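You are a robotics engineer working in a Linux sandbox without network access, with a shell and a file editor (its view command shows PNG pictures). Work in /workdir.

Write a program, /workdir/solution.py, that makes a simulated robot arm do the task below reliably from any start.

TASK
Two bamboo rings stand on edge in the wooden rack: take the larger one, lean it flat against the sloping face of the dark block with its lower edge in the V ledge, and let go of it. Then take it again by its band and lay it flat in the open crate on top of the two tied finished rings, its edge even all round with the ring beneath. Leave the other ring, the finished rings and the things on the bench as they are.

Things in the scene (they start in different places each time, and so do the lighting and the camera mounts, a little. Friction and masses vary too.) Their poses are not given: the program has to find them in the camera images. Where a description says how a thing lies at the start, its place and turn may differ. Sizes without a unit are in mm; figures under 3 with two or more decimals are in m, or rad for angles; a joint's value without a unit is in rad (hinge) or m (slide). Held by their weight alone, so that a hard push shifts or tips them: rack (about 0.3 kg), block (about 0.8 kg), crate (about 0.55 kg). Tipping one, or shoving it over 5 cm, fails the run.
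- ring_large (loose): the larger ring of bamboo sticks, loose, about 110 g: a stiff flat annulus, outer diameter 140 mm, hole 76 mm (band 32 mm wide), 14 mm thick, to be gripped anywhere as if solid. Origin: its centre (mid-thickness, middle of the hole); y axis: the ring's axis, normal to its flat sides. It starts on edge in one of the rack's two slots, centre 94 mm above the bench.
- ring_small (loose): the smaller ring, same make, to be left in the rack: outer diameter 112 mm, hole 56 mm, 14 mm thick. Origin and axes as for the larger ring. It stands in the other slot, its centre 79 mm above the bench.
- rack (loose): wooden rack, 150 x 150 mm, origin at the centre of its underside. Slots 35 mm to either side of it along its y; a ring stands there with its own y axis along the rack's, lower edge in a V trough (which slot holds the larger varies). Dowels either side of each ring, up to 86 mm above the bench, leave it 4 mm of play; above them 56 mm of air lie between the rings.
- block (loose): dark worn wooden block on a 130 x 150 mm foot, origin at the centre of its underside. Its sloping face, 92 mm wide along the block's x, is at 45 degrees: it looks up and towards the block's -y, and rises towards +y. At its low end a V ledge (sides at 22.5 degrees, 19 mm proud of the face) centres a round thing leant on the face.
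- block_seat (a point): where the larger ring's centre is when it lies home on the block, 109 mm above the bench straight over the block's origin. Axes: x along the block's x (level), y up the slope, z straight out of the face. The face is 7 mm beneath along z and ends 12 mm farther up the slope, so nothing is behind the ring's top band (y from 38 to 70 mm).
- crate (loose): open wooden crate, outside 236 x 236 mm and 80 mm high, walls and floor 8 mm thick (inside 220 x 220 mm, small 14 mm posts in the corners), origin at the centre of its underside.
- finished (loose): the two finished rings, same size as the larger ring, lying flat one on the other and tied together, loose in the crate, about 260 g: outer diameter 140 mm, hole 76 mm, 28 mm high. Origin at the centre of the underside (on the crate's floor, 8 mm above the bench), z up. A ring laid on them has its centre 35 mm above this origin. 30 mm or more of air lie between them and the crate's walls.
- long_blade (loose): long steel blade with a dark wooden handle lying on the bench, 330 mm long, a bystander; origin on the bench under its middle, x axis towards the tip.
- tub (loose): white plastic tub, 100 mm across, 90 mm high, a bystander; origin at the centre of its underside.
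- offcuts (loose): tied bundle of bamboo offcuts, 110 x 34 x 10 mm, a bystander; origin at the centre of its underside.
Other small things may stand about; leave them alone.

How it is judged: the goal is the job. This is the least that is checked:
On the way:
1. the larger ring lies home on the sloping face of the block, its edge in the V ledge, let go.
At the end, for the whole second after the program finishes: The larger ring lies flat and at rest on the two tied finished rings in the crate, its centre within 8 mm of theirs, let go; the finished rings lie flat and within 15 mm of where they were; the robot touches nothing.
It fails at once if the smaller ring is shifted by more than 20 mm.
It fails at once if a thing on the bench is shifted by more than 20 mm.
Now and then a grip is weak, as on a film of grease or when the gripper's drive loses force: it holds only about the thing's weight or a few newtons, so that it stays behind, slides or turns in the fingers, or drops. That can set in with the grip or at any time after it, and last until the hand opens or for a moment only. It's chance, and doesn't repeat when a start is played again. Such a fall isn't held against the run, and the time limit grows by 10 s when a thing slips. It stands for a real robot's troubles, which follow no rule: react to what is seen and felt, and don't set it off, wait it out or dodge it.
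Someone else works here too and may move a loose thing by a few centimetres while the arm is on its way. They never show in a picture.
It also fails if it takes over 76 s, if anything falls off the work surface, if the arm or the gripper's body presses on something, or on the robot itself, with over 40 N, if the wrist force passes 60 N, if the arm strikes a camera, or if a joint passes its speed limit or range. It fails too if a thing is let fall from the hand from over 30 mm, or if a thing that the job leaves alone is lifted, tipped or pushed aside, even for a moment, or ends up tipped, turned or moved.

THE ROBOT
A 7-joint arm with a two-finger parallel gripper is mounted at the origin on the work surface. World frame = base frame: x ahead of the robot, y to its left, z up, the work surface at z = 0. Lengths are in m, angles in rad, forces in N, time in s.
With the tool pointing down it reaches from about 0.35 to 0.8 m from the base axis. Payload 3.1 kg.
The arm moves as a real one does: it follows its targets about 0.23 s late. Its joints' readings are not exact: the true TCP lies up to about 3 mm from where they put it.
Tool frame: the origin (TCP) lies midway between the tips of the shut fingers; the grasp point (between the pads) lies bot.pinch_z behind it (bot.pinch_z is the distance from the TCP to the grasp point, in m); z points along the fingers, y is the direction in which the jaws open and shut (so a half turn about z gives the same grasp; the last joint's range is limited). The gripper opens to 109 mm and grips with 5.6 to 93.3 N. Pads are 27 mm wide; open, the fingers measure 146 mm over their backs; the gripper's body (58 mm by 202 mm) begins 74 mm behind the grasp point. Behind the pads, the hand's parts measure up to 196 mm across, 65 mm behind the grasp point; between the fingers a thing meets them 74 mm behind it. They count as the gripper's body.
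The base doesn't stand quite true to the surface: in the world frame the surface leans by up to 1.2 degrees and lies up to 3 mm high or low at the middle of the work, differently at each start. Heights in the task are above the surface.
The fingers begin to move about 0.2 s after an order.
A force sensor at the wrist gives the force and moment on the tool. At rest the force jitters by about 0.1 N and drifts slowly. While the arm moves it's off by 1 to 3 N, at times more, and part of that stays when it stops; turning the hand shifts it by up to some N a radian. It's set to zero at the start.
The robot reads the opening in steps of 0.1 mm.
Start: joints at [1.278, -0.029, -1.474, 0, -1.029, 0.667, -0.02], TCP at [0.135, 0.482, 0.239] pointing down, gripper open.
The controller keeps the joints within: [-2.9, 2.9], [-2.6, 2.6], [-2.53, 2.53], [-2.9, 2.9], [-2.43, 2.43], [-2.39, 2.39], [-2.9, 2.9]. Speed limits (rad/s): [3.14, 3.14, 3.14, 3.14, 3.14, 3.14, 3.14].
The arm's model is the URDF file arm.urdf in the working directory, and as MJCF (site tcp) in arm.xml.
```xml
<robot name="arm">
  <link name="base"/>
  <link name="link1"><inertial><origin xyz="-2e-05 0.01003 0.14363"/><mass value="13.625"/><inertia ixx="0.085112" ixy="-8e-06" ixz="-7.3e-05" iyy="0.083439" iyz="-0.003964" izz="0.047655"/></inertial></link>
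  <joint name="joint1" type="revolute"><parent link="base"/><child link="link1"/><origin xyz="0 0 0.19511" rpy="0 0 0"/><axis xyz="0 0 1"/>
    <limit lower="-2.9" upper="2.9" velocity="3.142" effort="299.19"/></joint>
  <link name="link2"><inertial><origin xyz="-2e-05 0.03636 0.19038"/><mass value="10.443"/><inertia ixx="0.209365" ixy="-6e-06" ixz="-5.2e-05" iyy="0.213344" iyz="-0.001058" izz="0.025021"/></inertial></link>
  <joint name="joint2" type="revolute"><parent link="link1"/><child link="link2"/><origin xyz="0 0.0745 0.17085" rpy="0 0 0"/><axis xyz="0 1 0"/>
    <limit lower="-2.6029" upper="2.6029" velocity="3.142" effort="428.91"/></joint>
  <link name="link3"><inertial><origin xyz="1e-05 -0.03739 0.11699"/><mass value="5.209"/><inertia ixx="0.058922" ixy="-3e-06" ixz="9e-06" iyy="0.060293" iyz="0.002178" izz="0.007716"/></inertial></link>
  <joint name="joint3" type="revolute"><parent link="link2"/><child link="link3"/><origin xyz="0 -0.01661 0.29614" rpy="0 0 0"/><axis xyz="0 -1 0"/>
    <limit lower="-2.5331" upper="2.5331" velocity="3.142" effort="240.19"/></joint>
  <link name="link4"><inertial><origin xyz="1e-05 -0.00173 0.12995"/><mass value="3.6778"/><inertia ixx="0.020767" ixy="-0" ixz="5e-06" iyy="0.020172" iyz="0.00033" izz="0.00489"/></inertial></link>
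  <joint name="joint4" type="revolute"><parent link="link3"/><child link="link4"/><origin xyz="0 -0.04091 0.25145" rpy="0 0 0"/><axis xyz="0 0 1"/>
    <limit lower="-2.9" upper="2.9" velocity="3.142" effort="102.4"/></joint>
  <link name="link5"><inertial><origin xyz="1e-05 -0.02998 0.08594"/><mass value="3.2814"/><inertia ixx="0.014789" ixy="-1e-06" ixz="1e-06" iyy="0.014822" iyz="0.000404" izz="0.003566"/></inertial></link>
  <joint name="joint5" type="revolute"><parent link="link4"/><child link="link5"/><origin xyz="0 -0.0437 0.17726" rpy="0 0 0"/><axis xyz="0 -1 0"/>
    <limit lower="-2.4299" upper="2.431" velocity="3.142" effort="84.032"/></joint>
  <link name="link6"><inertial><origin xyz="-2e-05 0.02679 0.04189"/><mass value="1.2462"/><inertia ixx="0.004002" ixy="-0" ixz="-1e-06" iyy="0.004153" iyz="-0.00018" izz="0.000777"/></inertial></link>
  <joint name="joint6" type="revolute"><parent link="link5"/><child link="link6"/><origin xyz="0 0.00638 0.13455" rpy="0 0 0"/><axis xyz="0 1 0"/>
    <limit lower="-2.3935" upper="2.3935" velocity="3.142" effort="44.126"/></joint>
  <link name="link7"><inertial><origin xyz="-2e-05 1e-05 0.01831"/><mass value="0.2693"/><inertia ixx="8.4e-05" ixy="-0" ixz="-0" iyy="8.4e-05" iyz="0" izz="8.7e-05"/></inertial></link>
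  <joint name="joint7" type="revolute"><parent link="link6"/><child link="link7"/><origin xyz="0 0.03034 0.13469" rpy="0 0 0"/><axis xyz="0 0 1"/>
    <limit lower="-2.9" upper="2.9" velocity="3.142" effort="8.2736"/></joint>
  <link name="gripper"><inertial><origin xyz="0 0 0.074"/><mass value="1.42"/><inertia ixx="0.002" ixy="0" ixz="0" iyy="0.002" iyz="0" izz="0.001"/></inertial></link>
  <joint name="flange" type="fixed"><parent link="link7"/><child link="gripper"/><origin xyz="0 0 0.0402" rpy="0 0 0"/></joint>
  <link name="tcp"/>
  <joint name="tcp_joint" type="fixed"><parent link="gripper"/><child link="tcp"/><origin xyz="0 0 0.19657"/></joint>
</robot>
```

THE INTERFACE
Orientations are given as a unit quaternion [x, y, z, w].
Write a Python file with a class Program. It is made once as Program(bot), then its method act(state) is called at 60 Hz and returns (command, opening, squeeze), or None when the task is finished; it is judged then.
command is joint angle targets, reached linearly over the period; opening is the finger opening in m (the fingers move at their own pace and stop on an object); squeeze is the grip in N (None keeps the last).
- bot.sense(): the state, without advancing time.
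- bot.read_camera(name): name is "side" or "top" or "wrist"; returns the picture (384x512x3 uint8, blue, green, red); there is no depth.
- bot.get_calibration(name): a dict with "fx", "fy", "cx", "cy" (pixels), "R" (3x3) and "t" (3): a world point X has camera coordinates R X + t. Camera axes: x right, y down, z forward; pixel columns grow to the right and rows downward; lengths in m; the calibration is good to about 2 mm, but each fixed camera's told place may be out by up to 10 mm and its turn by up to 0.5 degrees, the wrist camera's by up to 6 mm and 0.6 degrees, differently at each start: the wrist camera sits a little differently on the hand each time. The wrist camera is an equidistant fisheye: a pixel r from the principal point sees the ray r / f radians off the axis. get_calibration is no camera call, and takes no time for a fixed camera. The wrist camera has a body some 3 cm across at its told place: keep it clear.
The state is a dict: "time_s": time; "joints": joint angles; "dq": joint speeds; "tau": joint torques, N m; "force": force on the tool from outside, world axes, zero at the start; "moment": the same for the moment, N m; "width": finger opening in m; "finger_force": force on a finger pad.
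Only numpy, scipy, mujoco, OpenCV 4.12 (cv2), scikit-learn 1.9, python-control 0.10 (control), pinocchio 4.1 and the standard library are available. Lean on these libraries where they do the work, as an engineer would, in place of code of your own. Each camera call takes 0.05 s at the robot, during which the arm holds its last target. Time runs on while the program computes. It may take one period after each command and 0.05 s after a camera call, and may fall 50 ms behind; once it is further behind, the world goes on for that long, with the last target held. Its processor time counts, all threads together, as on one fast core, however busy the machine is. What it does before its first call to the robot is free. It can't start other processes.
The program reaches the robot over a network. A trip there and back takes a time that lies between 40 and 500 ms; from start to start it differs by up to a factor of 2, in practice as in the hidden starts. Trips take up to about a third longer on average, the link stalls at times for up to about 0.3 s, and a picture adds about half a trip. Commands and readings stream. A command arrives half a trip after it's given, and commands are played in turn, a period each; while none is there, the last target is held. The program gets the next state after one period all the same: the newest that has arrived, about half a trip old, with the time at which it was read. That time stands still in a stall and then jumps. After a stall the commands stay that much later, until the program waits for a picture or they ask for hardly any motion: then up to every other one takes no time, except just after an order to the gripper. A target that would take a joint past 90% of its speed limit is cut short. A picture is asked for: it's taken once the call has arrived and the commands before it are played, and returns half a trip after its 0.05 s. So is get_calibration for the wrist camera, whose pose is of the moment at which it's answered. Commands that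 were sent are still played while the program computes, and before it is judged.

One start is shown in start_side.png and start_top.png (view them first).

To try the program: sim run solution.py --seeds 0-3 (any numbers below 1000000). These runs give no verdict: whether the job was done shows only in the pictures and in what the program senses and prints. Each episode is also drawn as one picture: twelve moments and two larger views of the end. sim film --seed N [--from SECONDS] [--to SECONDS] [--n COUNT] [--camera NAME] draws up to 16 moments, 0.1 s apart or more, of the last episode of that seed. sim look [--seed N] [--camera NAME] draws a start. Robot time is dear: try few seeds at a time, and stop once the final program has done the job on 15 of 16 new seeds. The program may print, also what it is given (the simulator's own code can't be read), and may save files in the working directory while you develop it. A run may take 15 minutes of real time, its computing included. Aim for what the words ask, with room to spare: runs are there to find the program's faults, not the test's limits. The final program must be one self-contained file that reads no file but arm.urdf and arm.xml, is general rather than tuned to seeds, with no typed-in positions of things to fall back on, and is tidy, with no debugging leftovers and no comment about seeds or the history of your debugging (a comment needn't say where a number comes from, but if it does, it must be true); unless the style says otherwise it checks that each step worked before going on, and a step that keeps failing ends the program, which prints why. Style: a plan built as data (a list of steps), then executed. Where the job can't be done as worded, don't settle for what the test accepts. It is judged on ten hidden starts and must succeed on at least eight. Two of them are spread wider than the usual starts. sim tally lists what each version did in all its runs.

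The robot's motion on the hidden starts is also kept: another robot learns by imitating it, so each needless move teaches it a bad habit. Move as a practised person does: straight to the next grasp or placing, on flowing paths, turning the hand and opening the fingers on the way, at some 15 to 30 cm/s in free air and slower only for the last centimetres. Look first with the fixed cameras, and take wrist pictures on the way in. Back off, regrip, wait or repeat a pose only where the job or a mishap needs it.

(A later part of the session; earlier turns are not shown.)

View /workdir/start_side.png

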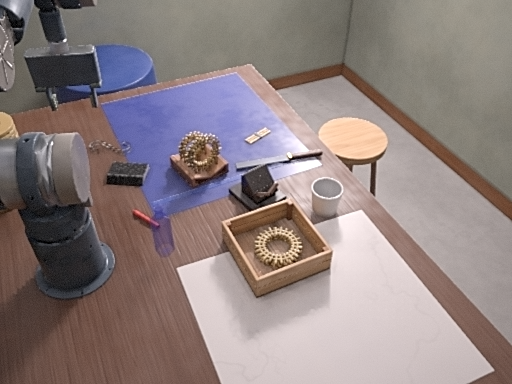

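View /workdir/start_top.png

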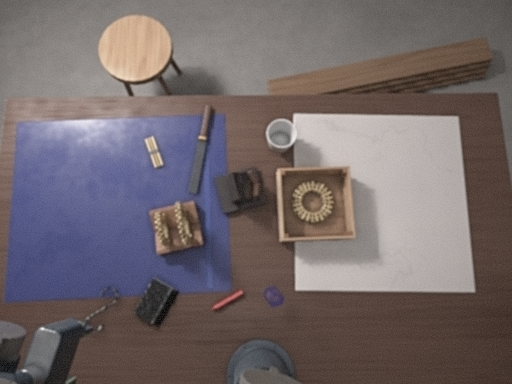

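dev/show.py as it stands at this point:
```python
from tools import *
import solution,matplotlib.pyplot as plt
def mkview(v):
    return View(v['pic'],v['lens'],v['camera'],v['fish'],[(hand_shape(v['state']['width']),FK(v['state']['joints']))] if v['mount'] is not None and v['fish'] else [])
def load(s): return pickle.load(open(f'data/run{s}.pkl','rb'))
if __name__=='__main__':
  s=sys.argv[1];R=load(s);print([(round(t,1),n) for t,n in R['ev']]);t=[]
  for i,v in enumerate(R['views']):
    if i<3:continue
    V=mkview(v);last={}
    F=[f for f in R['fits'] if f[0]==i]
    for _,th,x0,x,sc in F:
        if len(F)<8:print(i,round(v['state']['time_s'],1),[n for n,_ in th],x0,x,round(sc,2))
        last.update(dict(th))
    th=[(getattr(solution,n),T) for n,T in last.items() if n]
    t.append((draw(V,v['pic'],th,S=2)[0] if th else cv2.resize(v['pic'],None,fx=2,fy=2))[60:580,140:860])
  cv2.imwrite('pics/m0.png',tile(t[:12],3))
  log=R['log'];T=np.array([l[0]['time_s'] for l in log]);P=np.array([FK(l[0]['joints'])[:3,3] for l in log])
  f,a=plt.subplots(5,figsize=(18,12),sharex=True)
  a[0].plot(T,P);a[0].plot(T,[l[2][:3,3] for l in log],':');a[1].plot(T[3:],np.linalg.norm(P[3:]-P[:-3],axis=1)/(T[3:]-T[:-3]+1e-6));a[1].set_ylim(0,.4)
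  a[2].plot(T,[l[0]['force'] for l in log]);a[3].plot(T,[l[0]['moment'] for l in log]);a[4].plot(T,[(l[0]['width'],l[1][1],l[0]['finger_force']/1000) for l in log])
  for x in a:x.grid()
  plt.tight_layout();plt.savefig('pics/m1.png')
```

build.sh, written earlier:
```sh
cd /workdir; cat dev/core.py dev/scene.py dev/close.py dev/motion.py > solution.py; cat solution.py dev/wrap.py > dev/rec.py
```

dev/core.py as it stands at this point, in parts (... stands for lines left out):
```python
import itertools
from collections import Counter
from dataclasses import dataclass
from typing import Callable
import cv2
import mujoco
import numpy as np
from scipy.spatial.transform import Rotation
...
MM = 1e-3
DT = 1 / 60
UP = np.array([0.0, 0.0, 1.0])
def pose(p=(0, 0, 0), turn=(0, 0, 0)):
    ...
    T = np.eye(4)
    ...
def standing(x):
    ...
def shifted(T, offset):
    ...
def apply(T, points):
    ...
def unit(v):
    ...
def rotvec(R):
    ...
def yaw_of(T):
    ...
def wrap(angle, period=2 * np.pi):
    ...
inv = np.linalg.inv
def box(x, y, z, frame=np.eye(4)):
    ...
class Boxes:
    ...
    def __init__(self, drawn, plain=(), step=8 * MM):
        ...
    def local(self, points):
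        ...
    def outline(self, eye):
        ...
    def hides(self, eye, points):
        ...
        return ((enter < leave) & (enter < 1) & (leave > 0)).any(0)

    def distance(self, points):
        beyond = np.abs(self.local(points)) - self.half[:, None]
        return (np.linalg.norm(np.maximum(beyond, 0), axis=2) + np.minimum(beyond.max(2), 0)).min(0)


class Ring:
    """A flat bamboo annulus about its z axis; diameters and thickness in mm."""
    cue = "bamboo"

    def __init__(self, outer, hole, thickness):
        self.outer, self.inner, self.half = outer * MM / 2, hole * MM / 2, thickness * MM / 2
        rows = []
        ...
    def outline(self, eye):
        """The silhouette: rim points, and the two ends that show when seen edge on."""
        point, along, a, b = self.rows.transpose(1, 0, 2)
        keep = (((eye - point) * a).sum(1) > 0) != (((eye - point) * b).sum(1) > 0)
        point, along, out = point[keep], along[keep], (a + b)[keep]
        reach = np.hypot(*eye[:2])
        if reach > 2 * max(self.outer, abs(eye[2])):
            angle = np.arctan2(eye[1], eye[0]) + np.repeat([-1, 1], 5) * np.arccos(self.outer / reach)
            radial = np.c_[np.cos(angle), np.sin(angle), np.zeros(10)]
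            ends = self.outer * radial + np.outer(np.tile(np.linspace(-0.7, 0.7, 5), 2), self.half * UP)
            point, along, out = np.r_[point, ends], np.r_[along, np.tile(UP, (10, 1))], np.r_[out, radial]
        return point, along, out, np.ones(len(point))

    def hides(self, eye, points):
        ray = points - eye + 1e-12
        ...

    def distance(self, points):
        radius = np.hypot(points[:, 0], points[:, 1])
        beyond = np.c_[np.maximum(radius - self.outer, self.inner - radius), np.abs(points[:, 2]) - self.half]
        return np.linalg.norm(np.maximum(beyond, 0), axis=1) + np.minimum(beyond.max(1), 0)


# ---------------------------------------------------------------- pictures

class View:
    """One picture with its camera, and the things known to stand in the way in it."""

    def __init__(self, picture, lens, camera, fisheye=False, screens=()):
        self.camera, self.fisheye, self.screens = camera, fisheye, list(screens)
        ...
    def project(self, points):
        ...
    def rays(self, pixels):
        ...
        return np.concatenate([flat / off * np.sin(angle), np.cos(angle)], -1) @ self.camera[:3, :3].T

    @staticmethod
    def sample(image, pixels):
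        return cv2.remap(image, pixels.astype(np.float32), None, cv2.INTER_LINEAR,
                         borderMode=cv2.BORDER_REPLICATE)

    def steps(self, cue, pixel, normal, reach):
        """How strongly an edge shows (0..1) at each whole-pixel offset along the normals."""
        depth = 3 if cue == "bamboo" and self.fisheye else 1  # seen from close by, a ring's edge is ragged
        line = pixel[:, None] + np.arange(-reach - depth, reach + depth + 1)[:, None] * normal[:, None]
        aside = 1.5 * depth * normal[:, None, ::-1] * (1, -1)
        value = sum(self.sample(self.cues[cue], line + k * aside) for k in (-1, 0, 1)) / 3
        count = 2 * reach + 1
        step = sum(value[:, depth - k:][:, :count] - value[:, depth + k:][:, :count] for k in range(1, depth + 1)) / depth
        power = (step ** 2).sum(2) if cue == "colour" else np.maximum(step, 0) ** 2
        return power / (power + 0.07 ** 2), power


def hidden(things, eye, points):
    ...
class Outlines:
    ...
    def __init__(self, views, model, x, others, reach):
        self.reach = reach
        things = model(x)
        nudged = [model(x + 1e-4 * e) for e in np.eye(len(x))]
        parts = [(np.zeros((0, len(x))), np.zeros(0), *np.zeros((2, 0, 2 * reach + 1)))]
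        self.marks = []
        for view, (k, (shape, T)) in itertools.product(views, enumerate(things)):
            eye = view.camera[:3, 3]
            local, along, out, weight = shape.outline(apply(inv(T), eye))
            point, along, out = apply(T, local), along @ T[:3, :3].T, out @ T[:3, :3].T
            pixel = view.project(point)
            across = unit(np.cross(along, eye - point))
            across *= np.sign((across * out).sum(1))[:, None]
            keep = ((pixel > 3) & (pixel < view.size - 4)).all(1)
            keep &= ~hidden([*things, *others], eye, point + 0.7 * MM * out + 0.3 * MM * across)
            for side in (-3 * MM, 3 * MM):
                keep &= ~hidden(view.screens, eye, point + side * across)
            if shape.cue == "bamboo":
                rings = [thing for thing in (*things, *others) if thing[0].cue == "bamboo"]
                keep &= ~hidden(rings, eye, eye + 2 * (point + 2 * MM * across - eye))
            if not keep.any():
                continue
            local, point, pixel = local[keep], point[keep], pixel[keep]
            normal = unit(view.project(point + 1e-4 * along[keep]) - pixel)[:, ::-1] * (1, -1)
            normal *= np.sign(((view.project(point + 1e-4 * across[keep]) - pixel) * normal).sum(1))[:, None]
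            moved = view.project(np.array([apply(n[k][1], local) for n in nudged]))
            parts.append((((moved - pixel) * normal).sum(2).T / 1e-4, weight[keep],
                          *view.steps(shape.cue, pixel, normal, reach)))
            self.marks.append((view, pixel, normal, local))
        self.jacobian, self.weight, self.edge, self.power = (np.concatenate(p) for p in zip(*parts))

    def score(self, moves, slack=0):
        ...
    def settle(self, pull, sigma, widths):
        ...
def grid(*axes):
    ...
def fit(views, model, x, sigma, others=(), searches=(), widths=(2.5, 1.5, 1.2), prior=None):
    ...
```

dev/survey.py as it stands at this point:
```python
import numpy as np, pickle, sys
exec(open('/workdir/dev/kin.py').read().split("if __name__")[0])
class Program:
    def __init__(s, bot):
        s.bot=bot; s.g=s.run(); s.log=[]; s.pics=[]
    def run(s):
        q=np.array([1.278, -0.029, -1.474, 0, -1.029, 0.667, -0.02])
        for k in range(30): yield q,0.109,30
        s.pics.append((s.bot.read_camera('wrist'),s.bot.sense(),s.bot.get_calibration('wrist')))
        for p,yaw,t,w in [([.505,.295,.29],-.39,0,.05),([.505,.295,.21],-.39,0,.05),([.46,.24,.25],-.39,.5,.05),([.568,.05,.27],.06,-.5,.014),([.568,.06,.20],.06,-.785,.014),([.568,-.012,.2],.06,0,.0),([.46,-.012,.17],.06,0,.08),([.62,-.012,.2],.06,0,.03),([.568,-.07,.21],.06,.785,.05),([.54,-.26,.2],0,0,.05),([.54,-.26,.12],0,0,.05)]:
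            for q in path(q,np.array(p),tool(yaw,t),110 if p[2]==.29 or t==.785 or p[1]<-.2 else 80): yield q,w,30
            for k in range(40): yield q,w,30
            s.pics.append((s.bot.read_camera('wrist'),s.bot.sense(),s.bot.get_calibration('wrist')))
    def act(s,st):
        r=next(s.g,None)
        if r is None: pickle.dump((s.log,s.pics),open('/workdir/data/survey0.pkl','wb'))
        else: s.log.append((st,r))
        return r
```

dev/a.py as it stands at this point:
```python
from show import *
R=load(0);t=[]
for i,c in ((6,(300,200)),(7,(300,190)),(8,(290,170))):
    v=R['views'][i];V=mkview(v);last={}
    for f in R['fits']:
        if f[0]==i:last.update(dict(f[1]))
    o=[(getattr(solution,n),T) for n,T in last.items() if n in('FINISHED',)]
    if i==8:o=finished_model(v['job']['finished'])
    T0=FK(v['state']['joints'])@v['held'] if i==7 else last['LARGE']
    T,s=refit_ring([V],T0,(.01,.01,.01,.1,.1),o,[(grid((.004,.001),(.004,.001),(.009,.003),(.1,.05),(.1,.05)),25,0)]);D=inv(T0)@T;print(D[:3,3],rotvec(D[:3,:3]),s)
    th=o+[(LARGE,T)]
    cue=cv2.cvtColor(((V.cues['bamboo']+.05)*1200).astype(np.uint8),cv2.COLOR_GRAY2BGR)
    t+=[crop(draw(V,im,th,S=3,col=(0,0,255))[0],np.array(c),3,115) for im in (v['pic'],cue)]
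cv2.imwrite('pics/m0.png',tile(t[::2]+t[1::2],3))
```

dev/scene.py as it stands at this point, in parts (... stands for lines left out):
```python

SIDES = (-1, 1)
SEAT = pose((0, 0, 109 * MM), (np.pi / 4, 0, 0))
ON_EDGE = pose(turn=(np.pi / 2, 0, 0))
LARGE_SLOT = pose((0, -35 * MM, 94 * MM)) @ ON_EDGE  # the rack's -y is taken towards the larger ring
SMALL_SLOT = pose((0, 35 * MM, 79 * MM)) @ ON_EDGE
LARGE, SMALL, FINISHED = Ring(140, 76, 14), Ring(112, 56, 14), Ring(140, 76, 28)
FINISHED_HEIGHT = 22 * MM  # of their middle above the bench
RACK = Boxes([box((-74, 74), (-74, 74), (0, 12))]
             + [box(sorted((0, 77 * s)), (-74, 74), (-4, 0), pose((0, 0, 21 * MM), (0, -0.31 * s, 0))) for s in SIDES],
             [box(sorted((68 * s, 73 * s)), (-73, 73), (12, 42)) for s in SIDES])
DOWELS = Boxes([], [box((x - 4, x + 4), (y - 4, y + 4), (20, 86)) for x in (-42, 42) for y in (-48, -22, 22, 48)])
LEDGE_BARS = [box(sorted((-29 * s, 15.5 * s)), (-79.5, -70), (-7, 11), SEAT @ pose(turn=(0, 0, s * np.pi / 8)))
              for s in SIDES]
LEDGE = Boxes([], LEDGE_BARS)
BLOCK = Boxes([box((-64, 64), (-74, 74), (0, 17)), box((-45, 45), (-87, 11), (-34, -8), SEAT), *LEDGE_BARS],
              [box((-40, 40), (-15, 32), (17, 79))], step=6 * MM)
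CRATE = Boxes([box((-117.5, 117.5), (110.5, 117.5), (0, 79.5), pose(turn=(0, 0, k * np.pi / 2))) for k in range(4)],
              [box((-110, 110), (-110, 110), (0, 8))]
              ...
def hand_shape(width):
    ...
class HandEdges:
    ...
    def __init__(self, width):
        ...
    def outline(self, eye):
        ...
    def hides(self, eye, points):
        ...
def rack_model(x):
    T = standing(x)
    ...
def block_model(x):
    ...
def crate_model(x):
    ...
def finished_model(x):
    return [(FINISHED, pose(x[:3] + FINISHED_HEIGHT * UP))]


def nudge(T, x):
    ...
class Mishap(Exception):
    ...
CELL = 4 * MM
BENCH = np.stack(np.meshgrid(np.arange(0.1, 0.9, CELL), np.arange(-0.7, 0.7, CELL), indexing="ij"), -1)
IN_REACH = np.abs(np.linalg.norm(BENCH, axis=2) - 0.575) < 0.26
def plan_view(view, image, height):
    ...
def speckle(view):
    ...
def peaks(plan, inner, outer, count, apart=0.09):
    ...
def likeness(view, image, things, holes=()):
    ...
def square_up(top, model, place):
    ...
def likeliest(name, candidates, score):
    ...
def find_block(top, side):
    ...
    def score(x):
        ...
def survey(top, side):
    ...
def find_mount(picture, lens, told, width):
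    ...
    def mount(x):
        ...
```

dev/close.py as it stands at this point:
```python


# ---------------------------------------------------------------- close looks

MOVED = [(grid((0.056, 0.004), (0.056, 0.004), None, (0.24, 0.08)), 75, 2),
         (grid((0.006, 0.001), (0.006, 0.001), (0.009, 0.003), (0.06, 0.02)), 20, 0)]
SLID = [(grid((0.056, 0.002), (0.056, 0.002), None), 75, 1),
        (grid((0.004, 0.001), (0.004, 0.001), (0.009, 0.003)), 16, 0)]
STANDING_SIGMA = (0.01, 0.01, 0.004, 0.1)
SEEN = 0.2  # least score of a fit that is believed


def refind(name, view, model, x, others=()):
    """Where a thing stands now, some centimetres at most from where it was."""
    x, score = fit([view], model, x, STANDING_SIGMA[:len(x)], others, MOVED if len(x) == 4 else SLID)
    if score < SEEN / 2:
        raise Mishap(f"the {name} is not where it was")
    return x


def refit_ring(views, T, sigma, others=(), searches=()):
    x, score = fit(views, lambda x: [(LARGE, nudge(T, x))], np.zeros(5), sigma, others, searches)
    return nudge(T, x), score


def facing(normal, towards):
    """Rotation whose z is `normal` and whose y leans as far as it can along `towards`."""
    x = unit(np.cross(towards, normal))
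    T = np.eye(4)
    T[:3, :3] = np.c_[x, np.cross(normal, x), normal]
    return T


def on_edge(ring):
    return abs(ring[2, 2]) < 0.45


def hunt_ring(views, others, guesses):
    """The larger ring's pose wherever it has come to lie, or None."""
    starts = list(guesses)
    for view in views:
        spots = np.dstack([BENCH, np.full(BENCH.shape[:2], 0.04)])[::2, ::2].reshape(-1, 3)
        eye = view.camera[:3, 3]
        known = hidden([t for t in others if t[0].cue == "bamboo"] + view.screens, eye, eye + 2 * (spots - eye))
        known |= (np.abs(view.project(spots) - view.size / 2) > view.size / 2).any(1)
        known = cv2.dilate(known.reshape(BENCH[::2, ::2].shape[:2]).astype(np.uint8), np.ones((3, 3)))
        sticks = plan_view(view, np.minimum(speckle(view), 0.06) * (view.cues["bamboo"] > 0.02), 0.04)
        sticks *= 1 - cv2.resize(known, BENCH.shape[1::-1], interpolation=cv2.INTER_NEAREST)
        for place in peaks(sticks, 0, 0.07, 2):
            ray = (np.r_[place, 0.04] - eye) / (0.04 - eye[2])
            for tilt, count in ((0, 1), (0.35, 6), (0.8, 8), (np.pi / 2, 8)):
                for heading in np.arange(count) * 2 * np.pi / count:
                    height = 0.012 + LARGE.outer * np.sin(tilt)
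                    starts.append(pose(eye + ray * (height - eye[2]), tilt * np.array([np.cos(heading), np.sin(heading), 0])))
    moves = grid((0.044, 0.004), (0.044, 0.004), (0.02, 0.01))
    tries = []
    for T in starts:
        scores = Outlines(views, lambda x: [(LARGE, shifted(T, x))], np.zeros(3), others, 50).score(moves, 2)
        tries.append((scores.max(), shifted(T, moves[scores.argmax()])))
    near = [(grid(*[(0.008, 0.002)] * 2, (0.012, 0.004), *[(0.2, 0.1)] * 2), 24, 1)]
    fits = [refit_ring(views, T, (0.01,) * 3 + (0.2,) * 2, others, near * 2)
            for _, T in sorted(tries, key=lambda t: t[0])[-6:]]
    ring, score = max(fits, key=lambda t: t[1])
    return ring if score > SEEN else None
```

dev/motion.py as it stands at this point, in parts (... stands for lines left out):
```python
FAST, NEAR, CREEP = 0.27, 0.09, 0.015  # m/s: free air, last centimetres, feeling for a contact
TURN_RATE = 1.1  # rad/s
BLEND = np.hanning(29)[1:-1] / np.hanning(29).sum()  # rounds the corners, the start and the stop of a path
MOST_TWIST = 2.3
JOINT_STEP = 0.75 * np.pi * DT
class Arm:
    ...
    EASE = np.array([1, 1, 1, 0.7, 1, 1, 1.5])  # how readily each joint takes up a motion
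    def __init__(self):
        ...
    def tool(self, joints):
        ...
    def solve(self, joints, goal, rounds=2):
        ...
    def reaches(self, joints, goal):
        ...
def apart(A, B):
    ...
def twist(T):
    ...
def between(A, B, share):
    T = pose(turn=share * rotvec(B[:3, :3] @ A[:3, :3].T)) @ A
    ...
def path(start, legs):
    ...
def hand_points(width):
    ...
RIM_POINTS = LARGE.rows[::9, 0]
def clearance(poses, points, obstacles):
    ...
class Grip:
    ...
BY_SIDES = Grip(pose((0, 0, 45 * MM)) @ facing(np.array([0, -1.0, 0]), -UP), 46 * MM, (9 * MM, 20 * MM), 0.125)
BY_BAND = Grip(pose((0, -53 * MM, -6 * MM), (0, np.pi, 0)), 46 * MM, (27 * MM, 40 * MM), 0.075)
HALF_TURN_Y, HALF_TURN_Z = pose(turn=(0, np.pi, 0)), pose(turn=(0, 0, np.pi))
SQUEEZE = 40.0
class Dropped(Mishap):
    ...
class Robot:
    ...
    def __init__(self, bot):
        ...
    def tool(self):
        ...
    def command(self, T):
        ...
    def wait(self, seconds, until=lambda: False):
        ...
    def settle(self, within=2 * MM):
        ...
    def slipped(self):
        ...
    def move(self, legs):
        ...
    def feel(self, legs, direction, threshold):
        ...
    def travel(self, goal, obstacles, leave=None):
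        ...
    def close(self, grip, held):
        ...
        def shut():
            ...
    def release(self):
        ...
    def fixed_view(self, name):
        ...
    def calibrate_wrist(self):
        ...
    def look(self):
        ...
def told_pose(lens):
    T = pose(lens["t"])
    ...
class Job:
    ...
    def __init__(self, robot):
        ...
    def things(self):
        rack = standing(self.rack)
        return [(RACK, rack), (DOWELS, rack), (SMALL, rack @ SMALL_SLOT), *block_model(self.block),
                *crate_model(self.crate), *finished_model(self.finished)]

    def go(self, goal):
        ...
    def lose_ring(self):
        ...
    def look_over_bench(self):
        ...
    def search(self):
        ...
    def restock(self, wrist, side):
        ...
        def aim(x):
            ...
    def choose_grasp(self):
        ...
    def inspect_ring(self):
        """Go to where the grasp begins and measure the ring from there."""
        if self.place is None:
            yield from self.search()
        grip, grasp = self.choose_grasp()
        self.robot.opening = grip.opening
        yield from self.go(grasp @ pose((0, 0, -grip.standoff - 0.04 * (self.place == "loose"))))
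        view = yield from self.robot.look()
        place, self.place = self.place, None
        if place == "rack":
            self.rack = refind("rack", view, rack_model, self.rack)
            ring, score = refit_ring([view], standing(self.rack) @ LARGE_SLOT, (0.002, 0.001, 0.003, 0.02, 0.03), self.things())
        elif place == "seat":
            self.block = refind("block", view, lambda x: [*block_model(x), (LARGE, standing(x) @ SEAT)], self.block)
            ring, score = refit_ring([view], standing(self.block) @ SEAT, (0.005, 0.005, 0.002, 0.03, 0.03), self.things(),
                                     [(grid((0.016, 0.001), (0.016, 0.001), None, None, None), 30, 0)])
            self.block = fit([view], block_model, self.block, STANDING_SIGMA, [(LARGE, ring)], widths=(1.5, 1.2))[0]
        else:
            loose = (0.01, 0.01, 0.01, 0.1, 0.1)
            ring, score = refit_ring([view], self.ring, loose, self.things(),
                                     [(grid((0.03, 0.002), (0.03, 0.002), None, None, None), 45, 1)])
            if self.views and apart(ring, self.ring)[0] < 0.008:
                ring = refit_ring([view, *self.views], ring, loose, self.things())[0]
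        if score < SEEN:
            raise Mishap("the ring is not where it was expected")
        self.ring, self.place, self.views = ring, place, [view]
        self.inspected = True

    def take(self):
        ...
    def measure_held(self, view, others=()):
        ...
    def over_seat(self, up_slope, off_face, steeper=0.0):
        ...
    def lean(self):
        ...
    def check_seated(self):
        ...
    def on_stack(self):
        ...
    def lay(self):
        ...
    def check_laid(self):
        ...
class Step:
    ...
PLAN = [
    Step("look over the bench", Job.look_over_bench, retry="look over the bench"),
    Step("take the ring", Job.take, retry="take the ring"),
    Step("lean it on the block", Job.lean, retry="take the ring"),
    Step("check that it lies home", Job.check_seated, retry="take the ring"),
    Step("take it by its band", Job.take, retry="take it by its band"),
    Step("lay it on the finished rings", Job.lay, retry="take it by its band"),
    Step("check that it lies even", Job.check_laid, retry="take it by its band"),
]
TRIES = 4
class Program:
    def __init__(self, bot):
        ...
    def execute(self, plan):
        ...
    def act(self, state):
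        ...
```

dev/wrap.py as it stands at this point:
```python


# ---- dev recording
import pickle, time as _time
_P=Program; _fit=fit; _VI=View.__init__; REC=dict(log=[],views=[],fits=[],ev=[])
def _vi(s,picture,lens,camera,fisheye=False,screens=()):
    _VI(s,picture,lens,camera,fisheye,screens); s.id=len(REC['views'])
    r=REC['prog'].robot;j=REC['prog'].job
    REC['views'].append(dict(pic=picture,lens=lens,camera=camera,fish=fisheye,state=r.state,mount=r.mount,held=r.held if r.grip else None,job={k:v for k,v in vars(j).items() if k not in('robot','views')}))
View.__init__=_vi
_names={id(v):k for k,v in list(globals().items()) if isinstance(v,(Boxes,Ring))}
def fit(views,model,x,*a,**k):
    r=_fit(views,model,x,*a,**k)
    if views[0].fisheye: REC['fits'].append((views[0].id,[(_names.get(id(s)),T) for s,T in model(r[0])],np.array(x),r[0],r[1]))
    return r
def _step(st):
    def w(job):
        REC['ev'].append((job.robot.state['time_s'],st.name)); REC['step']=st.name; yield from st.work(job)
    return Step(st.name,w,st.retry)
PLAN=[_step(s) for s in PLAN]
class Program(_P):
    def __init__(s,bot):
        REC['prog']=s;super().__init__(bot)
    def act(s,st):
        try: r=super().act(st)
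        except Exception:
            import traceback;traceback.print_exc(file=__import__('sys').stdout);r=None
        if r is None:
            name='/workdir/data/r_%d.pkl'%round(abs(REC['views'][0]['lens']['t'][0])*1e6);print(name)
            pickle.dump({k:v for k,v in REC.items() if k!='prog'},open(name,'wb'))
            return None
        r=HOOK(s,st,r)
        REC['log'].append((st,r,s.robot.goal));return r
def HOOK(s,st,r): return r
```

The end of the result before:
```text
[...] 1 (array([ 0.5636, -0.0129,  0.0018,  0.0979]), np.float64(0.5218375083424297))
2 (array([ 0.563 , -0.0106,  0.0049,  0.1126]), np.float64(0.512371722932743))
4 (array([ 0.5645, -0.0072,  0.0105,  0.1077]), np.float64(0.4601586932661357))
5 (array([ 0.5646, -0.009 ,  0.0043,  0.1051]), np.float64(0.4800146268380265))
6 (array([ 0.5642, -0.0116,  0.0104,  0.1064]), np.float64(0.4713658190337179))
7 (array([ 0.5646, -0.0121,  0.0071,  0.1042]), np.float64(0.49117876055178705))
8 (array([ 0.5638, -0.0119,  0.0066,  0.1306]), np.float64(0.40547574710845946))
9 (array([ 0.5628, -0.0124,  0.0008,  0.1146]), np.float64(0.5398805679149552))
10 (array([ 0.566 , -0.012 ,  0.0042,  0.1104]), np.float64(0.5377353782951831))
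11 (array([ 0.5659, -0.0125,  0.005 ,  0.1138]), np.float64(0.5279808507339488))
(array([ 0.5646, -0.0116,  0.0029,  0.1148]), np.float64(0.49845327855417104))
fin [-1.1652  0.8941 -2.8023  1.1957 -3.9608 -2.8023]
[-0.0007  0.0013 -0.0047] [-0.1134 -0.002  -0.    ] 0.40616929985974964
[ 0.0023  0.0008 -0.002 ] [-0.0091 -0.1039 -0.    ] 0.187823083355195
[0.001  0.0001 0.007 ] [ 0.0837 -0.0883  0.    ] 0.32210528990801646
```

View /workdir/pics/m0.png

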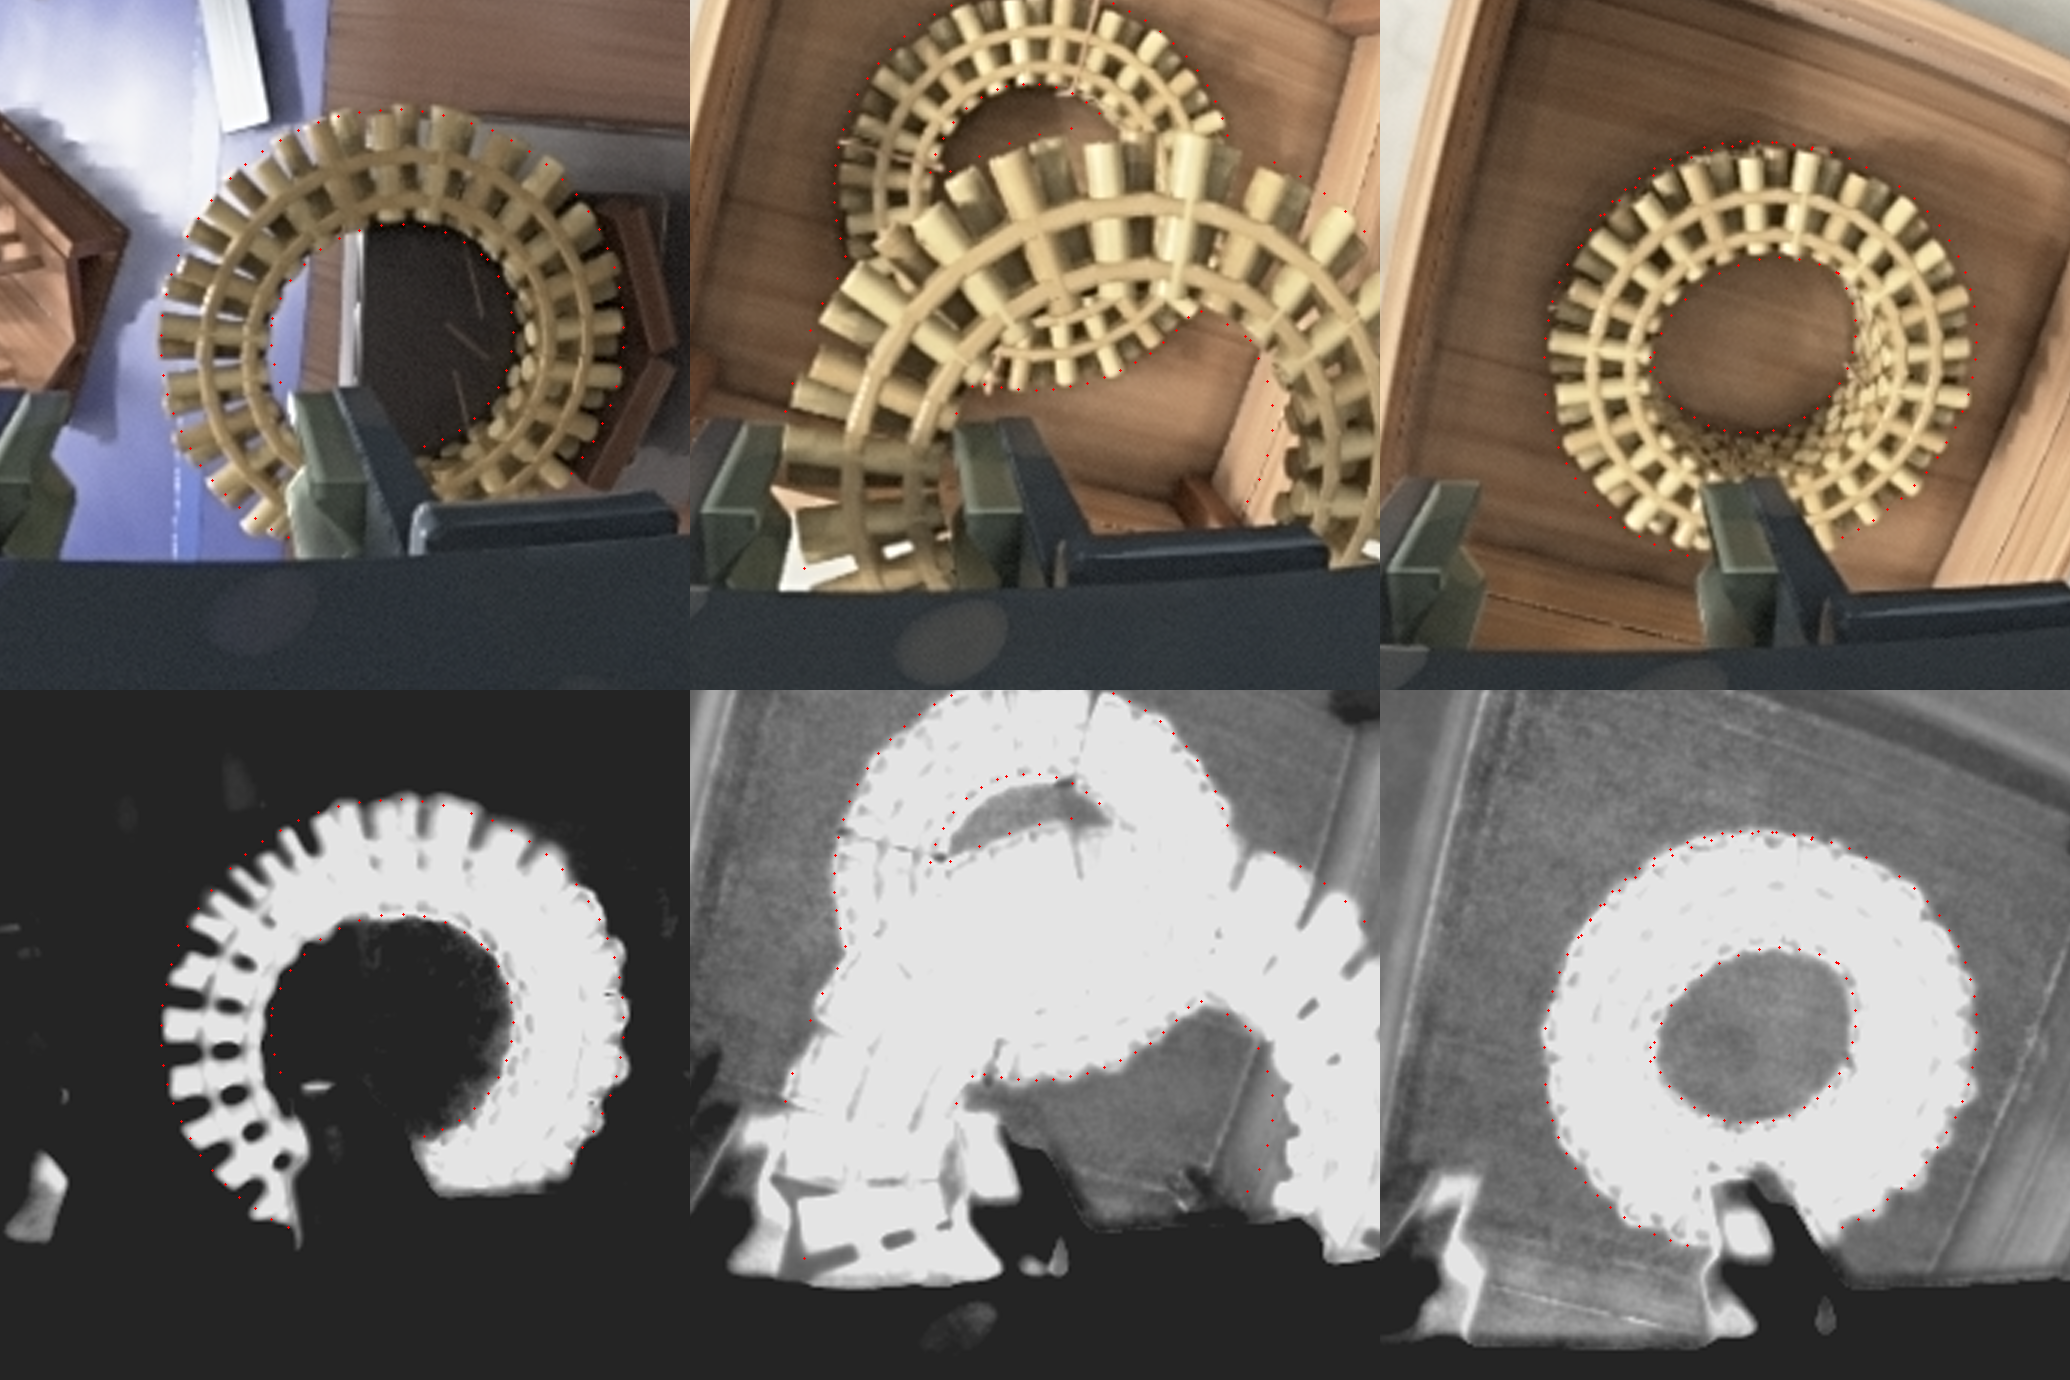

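```bash
cd /workdir; python - <<'E'
s=open('dev/core.py').read()
s=s.replace('''# ---------------------------------------------------------------- pictures''','''class Hoops:
    """The two thin hoops that bind the sticks on either face of a ring."""
    cue = "hoop"
    RADII, SUNK = (42.5 * MM, 54.5 * MM), 1.0 * MM

    def __init__(self, ring):
        self.height = ring.half - self.SUNK
        angle = np.linspace(0, 2 * np.pi, 72, endpoint=False)
        radial = np.c_[np.cos(angle), np.sin(angle), 0 * angle]
        self.points = np.concatenate([radius * radial for radius in self.RADII])

    def outline(self, eye):
        point = self.points[:len(self.points) * (abs(unit(eye)[2]) > 0.55)]
        face = np.tile(np.sign(eye[2]) * UP, (len(point), 1))
        return point + self.height * face, unit(np.cross(UP, point)), 3 * face, np.full(len(point), 2.0)

    def hides(self, eye, points):
        return np.zeros(len(points), bool)


# ---------------------------------------------------------------- pictures''')
s=s.replace('''    def steps(self, cue,''','''    def ridges(self, pixel, normal, reach, scale):
        """How strongly a line 3 mm wide shows at each offset along the normals; `scale` is in pixels per mm."""
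        line = pixel[:, None] + np.arange(-reach, reach + 1)[:, None] * normal[:, None]
        across = scale * normal[:, None]
        left, middle, right = (sum(self.sample(self.light, line + 2.7 * j * across + 3 * k * across[..., ::-1] * (1, -1))
                                   for k in (-1, 0, 1)) / 3 for j in (-1, 0, 1))
        power = np.maximum(middle - np.maximum(left, right), 0) ** 2
        return power / (power + 0.1 ** 2), power

    def steps(self, cue,''')
s=s.replace('''            parts.append((((moved - pixel) * normal).sum(2).T / 1e-4, weight[keep],
                          *view.steps(shape.cue, pixel, normal, reach)))''','''            if shape.cue == "hoop":
                found = view.ridges(pixel, normal, reach, view.focal[0] * MM / np.linalg.norm(T[:3, 3] - eye))
            else:
                found = view.steps(shape.cue, pixel, normal, reach)
            parts.append((((moved - pixel) * normal).sum(2).T / 1e-4, weight[keep], *found))''')
s=s.replace("across *= np.sign((across * out).sum(1))[:, None]","across *= np.where((across * out).sum(1) < 0, -1, 1)[:, None]")
open('dev/core.py','w').write(s)
E
sh dev/build.sh
cat > dev/a.py <<'E'
from show import *
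log,pics=pickle.load(open('data/survey0.pkl','rb'));R=load(0);M=R['views'][3]['mount']
def V(i):
    T=FK(pics[i][1]['joints']);return View(pics[i][0],pics[i][2],T@M,True,[(hand_shape(pics[i][1]['width']),T)])
rows=[]
for i in (10,11,7):
    v=V(i);a,r=np.meshgrid(np.linspace(0,2*np.pi,1500),np.arange(30,78,.2)*MM)
    P=np.dstack([.5313+r*np.cos(a),-.3058+r*np.sin(a),0*r+.0026+.035]);im=v.sample(pics[i][0],v.project(P));im[::25,:30]=255;rows.append(im)
cv2.imwrite('pics/m0.png',np.vstack(rows))
H=Hoops(FINISHED);c0=np.array([.536,-.3055,.0026,-1.762])
mod=lambda x:[(H,finished_model(x)[0][1])]
Vs=[V(i) for i in (6,7,8,10,11)]
f0=np.array([.5313,-.3058,.0026])
for v in Vs:print(fit([v],mod,f0,(.01,)*3,crate_model(c0),[(grid((.004,.001),(.004,.001),(.012,.003)),16,0)],(1.5,1,1)))
x=fit(Vs,mod,f0,(.01,)*3,crate_model(c0),widths=(1.5,1,1))[0];T=mod(x)[0][1]
L=Outlines(Vs,lambda x:[(H,shifted(T,x))],np.zeros(3),crate_model(c0),8);J=[]
for v,px,n,loc in L.marks:
    rad=unit(loc*(1,1,0));out=np.hypot(*loc.T[:2])>.048
    J.append(np.array([((v.project(apply(T,loc+1e-4*d))-px)*n).sum(1)/1e-4 for d in (rad*out[:,None],rad*~out[:,None])]).T)
L.jacobian=np.c_[L.jacobian,np.concatenate(J)]
print(x,L.settle(np.zeros(5),np.ones(5)*.01,[2]*10+[1]*30)*1e3)
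E
python dev/a.py
```

View /workdir/pics/m0.png

```text
(array([ 0.5322, -0.3002,  0.0056]), np.float64(0.3429906636464016))
(array([ 0.5311, -0.3008,  0.0061]), np.float64(0.3996402046224415))
(array([ 0.5322, -0.3022,  0.0026]), np.float64(0.33580104735576444))
(array([ 0.5342, -0.3035,  0.0102]), np.float64(0.5894413448244561))
(array([ 0.5343, -0.3039,  0.0087]), np.float64(0.6740328028561577))
[ 0.5327 -0.3038  0.0031] [-0.8872 -0.9979 -1.8156  1.3453  1.1551]
```

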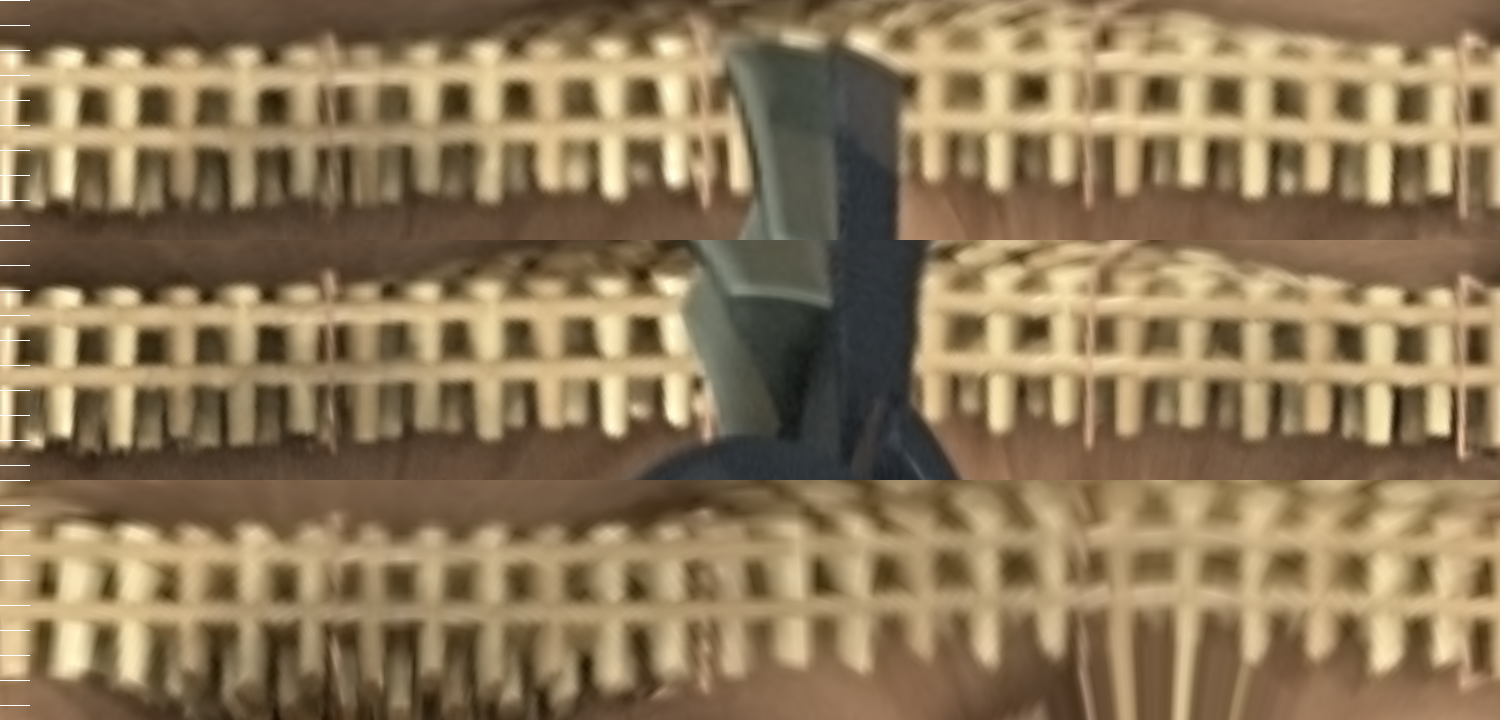

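```bash
cd /workdir; python - <<'E'
s=open('dev/core.py').read()
s=s.replace("(42.5 * MM, 54.5 * MM)","(43.8 * MM, 55.9 * MM)")
s=s.replace("        return point, along, out, np.ones(len(point))\n\n    def hides(self, eye, points):\n        ray","        return point, along, out, np.full(len(point), 0.5 if face_on(eye) else 1.0)\n\n    def hides(self, eye, points):\n        ray")
s=s.replace("(abs(unit(eye)[2]) > 0.55)","face_on(eye)").replace("class Ring:",'''def face_on(eye):
    """Whether an eye near enough to make out a ring's hoops looks at its face."""
    return 0.55 * np.linalg.norm(eye) < abs(eye[2]) < 0.6


class Ring:''')
open('dev/core.py','w').write(s)
s=open('dev/scene.py').read()
s=s.replace("FINISHED_HEIGHT =","LARGE_HOOPS, FINISHED_HOOPS = Hoops(LARGE), Hoops(FINISHED)\nFINISHED_HEIGHT =")
s=s.replace("    return [(FINISHED, pose(x[:3] + FINISHED_HEIGHT * UP))]","""    T = pose(x[:3] + FINISHED_HEIGHT * UP)
    return [(FINISHED, T), (FINISHED_HOOPS, T)]


def ring_model(T):
    return [(LARGE, T), (LARGE_HOOPS, T)]""")
open('dev/scene.py','w').write(s)
s=open('dev/close.py').read()
s=s.replace("[(LARGE, nudge(T, x))]","ring_model(nudge(T, x))").replace("[(LARGE, shifted(T, x))]","ring_model(shifted(T, x))")
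open('dev/close.py','w').write(s)
s=open('dev/motion.py').read()
s=s.replace("*finished_model(self.finished)]","finished_model(self.finished)[0]]").replace("(LARGE, standing(x) @ SEAT)]","*ring_model(standing(x) @ SEAT)]")
open('dev/motion.py','w').write(s)
s=open('dev/wrap.py').read()
s=s.replace("(Boxes,Ring)","(Boxes,Ring,Hoops)")
open('dev/wrap.py','w').write(s)
E
sh dev/build.sh
cat > dev/a.py <<'E'
from show import *
R=load(0);t=[]
for i,c in ((6,(300,200)),(7,(300,190)),(8,(290,170))):
    v=R['views'][i];V=mkview(v);last={}
    for f in R['fits']:
        if f[0]==i:last.update(dict(f[1]))
    o=[(getattr(solution,n),T) for n,T in last.items() if n in('FINISHED',)]
    if i==8:o=finished_model(v['job']['finished'])[:1]
    T0=FK(v['state']['joints'])@v['held'] if i==7 else last['LARGE']
    T,s=refit_ring([V],T0,(.01,.01,.01,.1,.1),o,[(grid((.004,.001),(.004,.001),(.012,.003),(.1,.05),(.1,.05)),25,0)]);D=inv(T0)@T;print(D[:3,3],rotvec(D[:3,:3]),s,T[:3,3],T[:3,2])
    if i==7:print(refind('',V,finished_model,v['job']['finished'],[(LARGE,T)]))
    if i==6:print((T@inv(SEAT))[:3,3])
    th=o+ring_model(T)
    t+=[crop(draw(V,v['pic'],th,S=3,col=(0,0,255))[0],np.array(c),3,115)]
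cv2.imwrite('pics/m0.png',tile(t,3))
E
python dev/a.py
```

View /workdir/pics/m0.png

```text
[0.0018 0.0038 0.0088] [0.0125 0.0048 0.    ] 0.4958216975664097 [ 0.5652 -0.0165  0.1146] [ 0.0688 -0.7097  0.7012]
[ 0.5653 -0.0156  0.0056]
[0.0018 0.001  0.005 ] [-0.0152  0.0184 -0.    ] 0.5416273577573552 [ 0.487  -0.3088  0.1728] [0.0178 0.0139 0.9997]
[ 0.5326 -0.3066  0.002 ]
[-0.0008 -0.0002  0.0017] [0.0163 0.0054 0.    ] 0.6307200958714789 [ 0.5333 -0.3046  0.0464] [-0.0034 -0.0297  0.9996]
```

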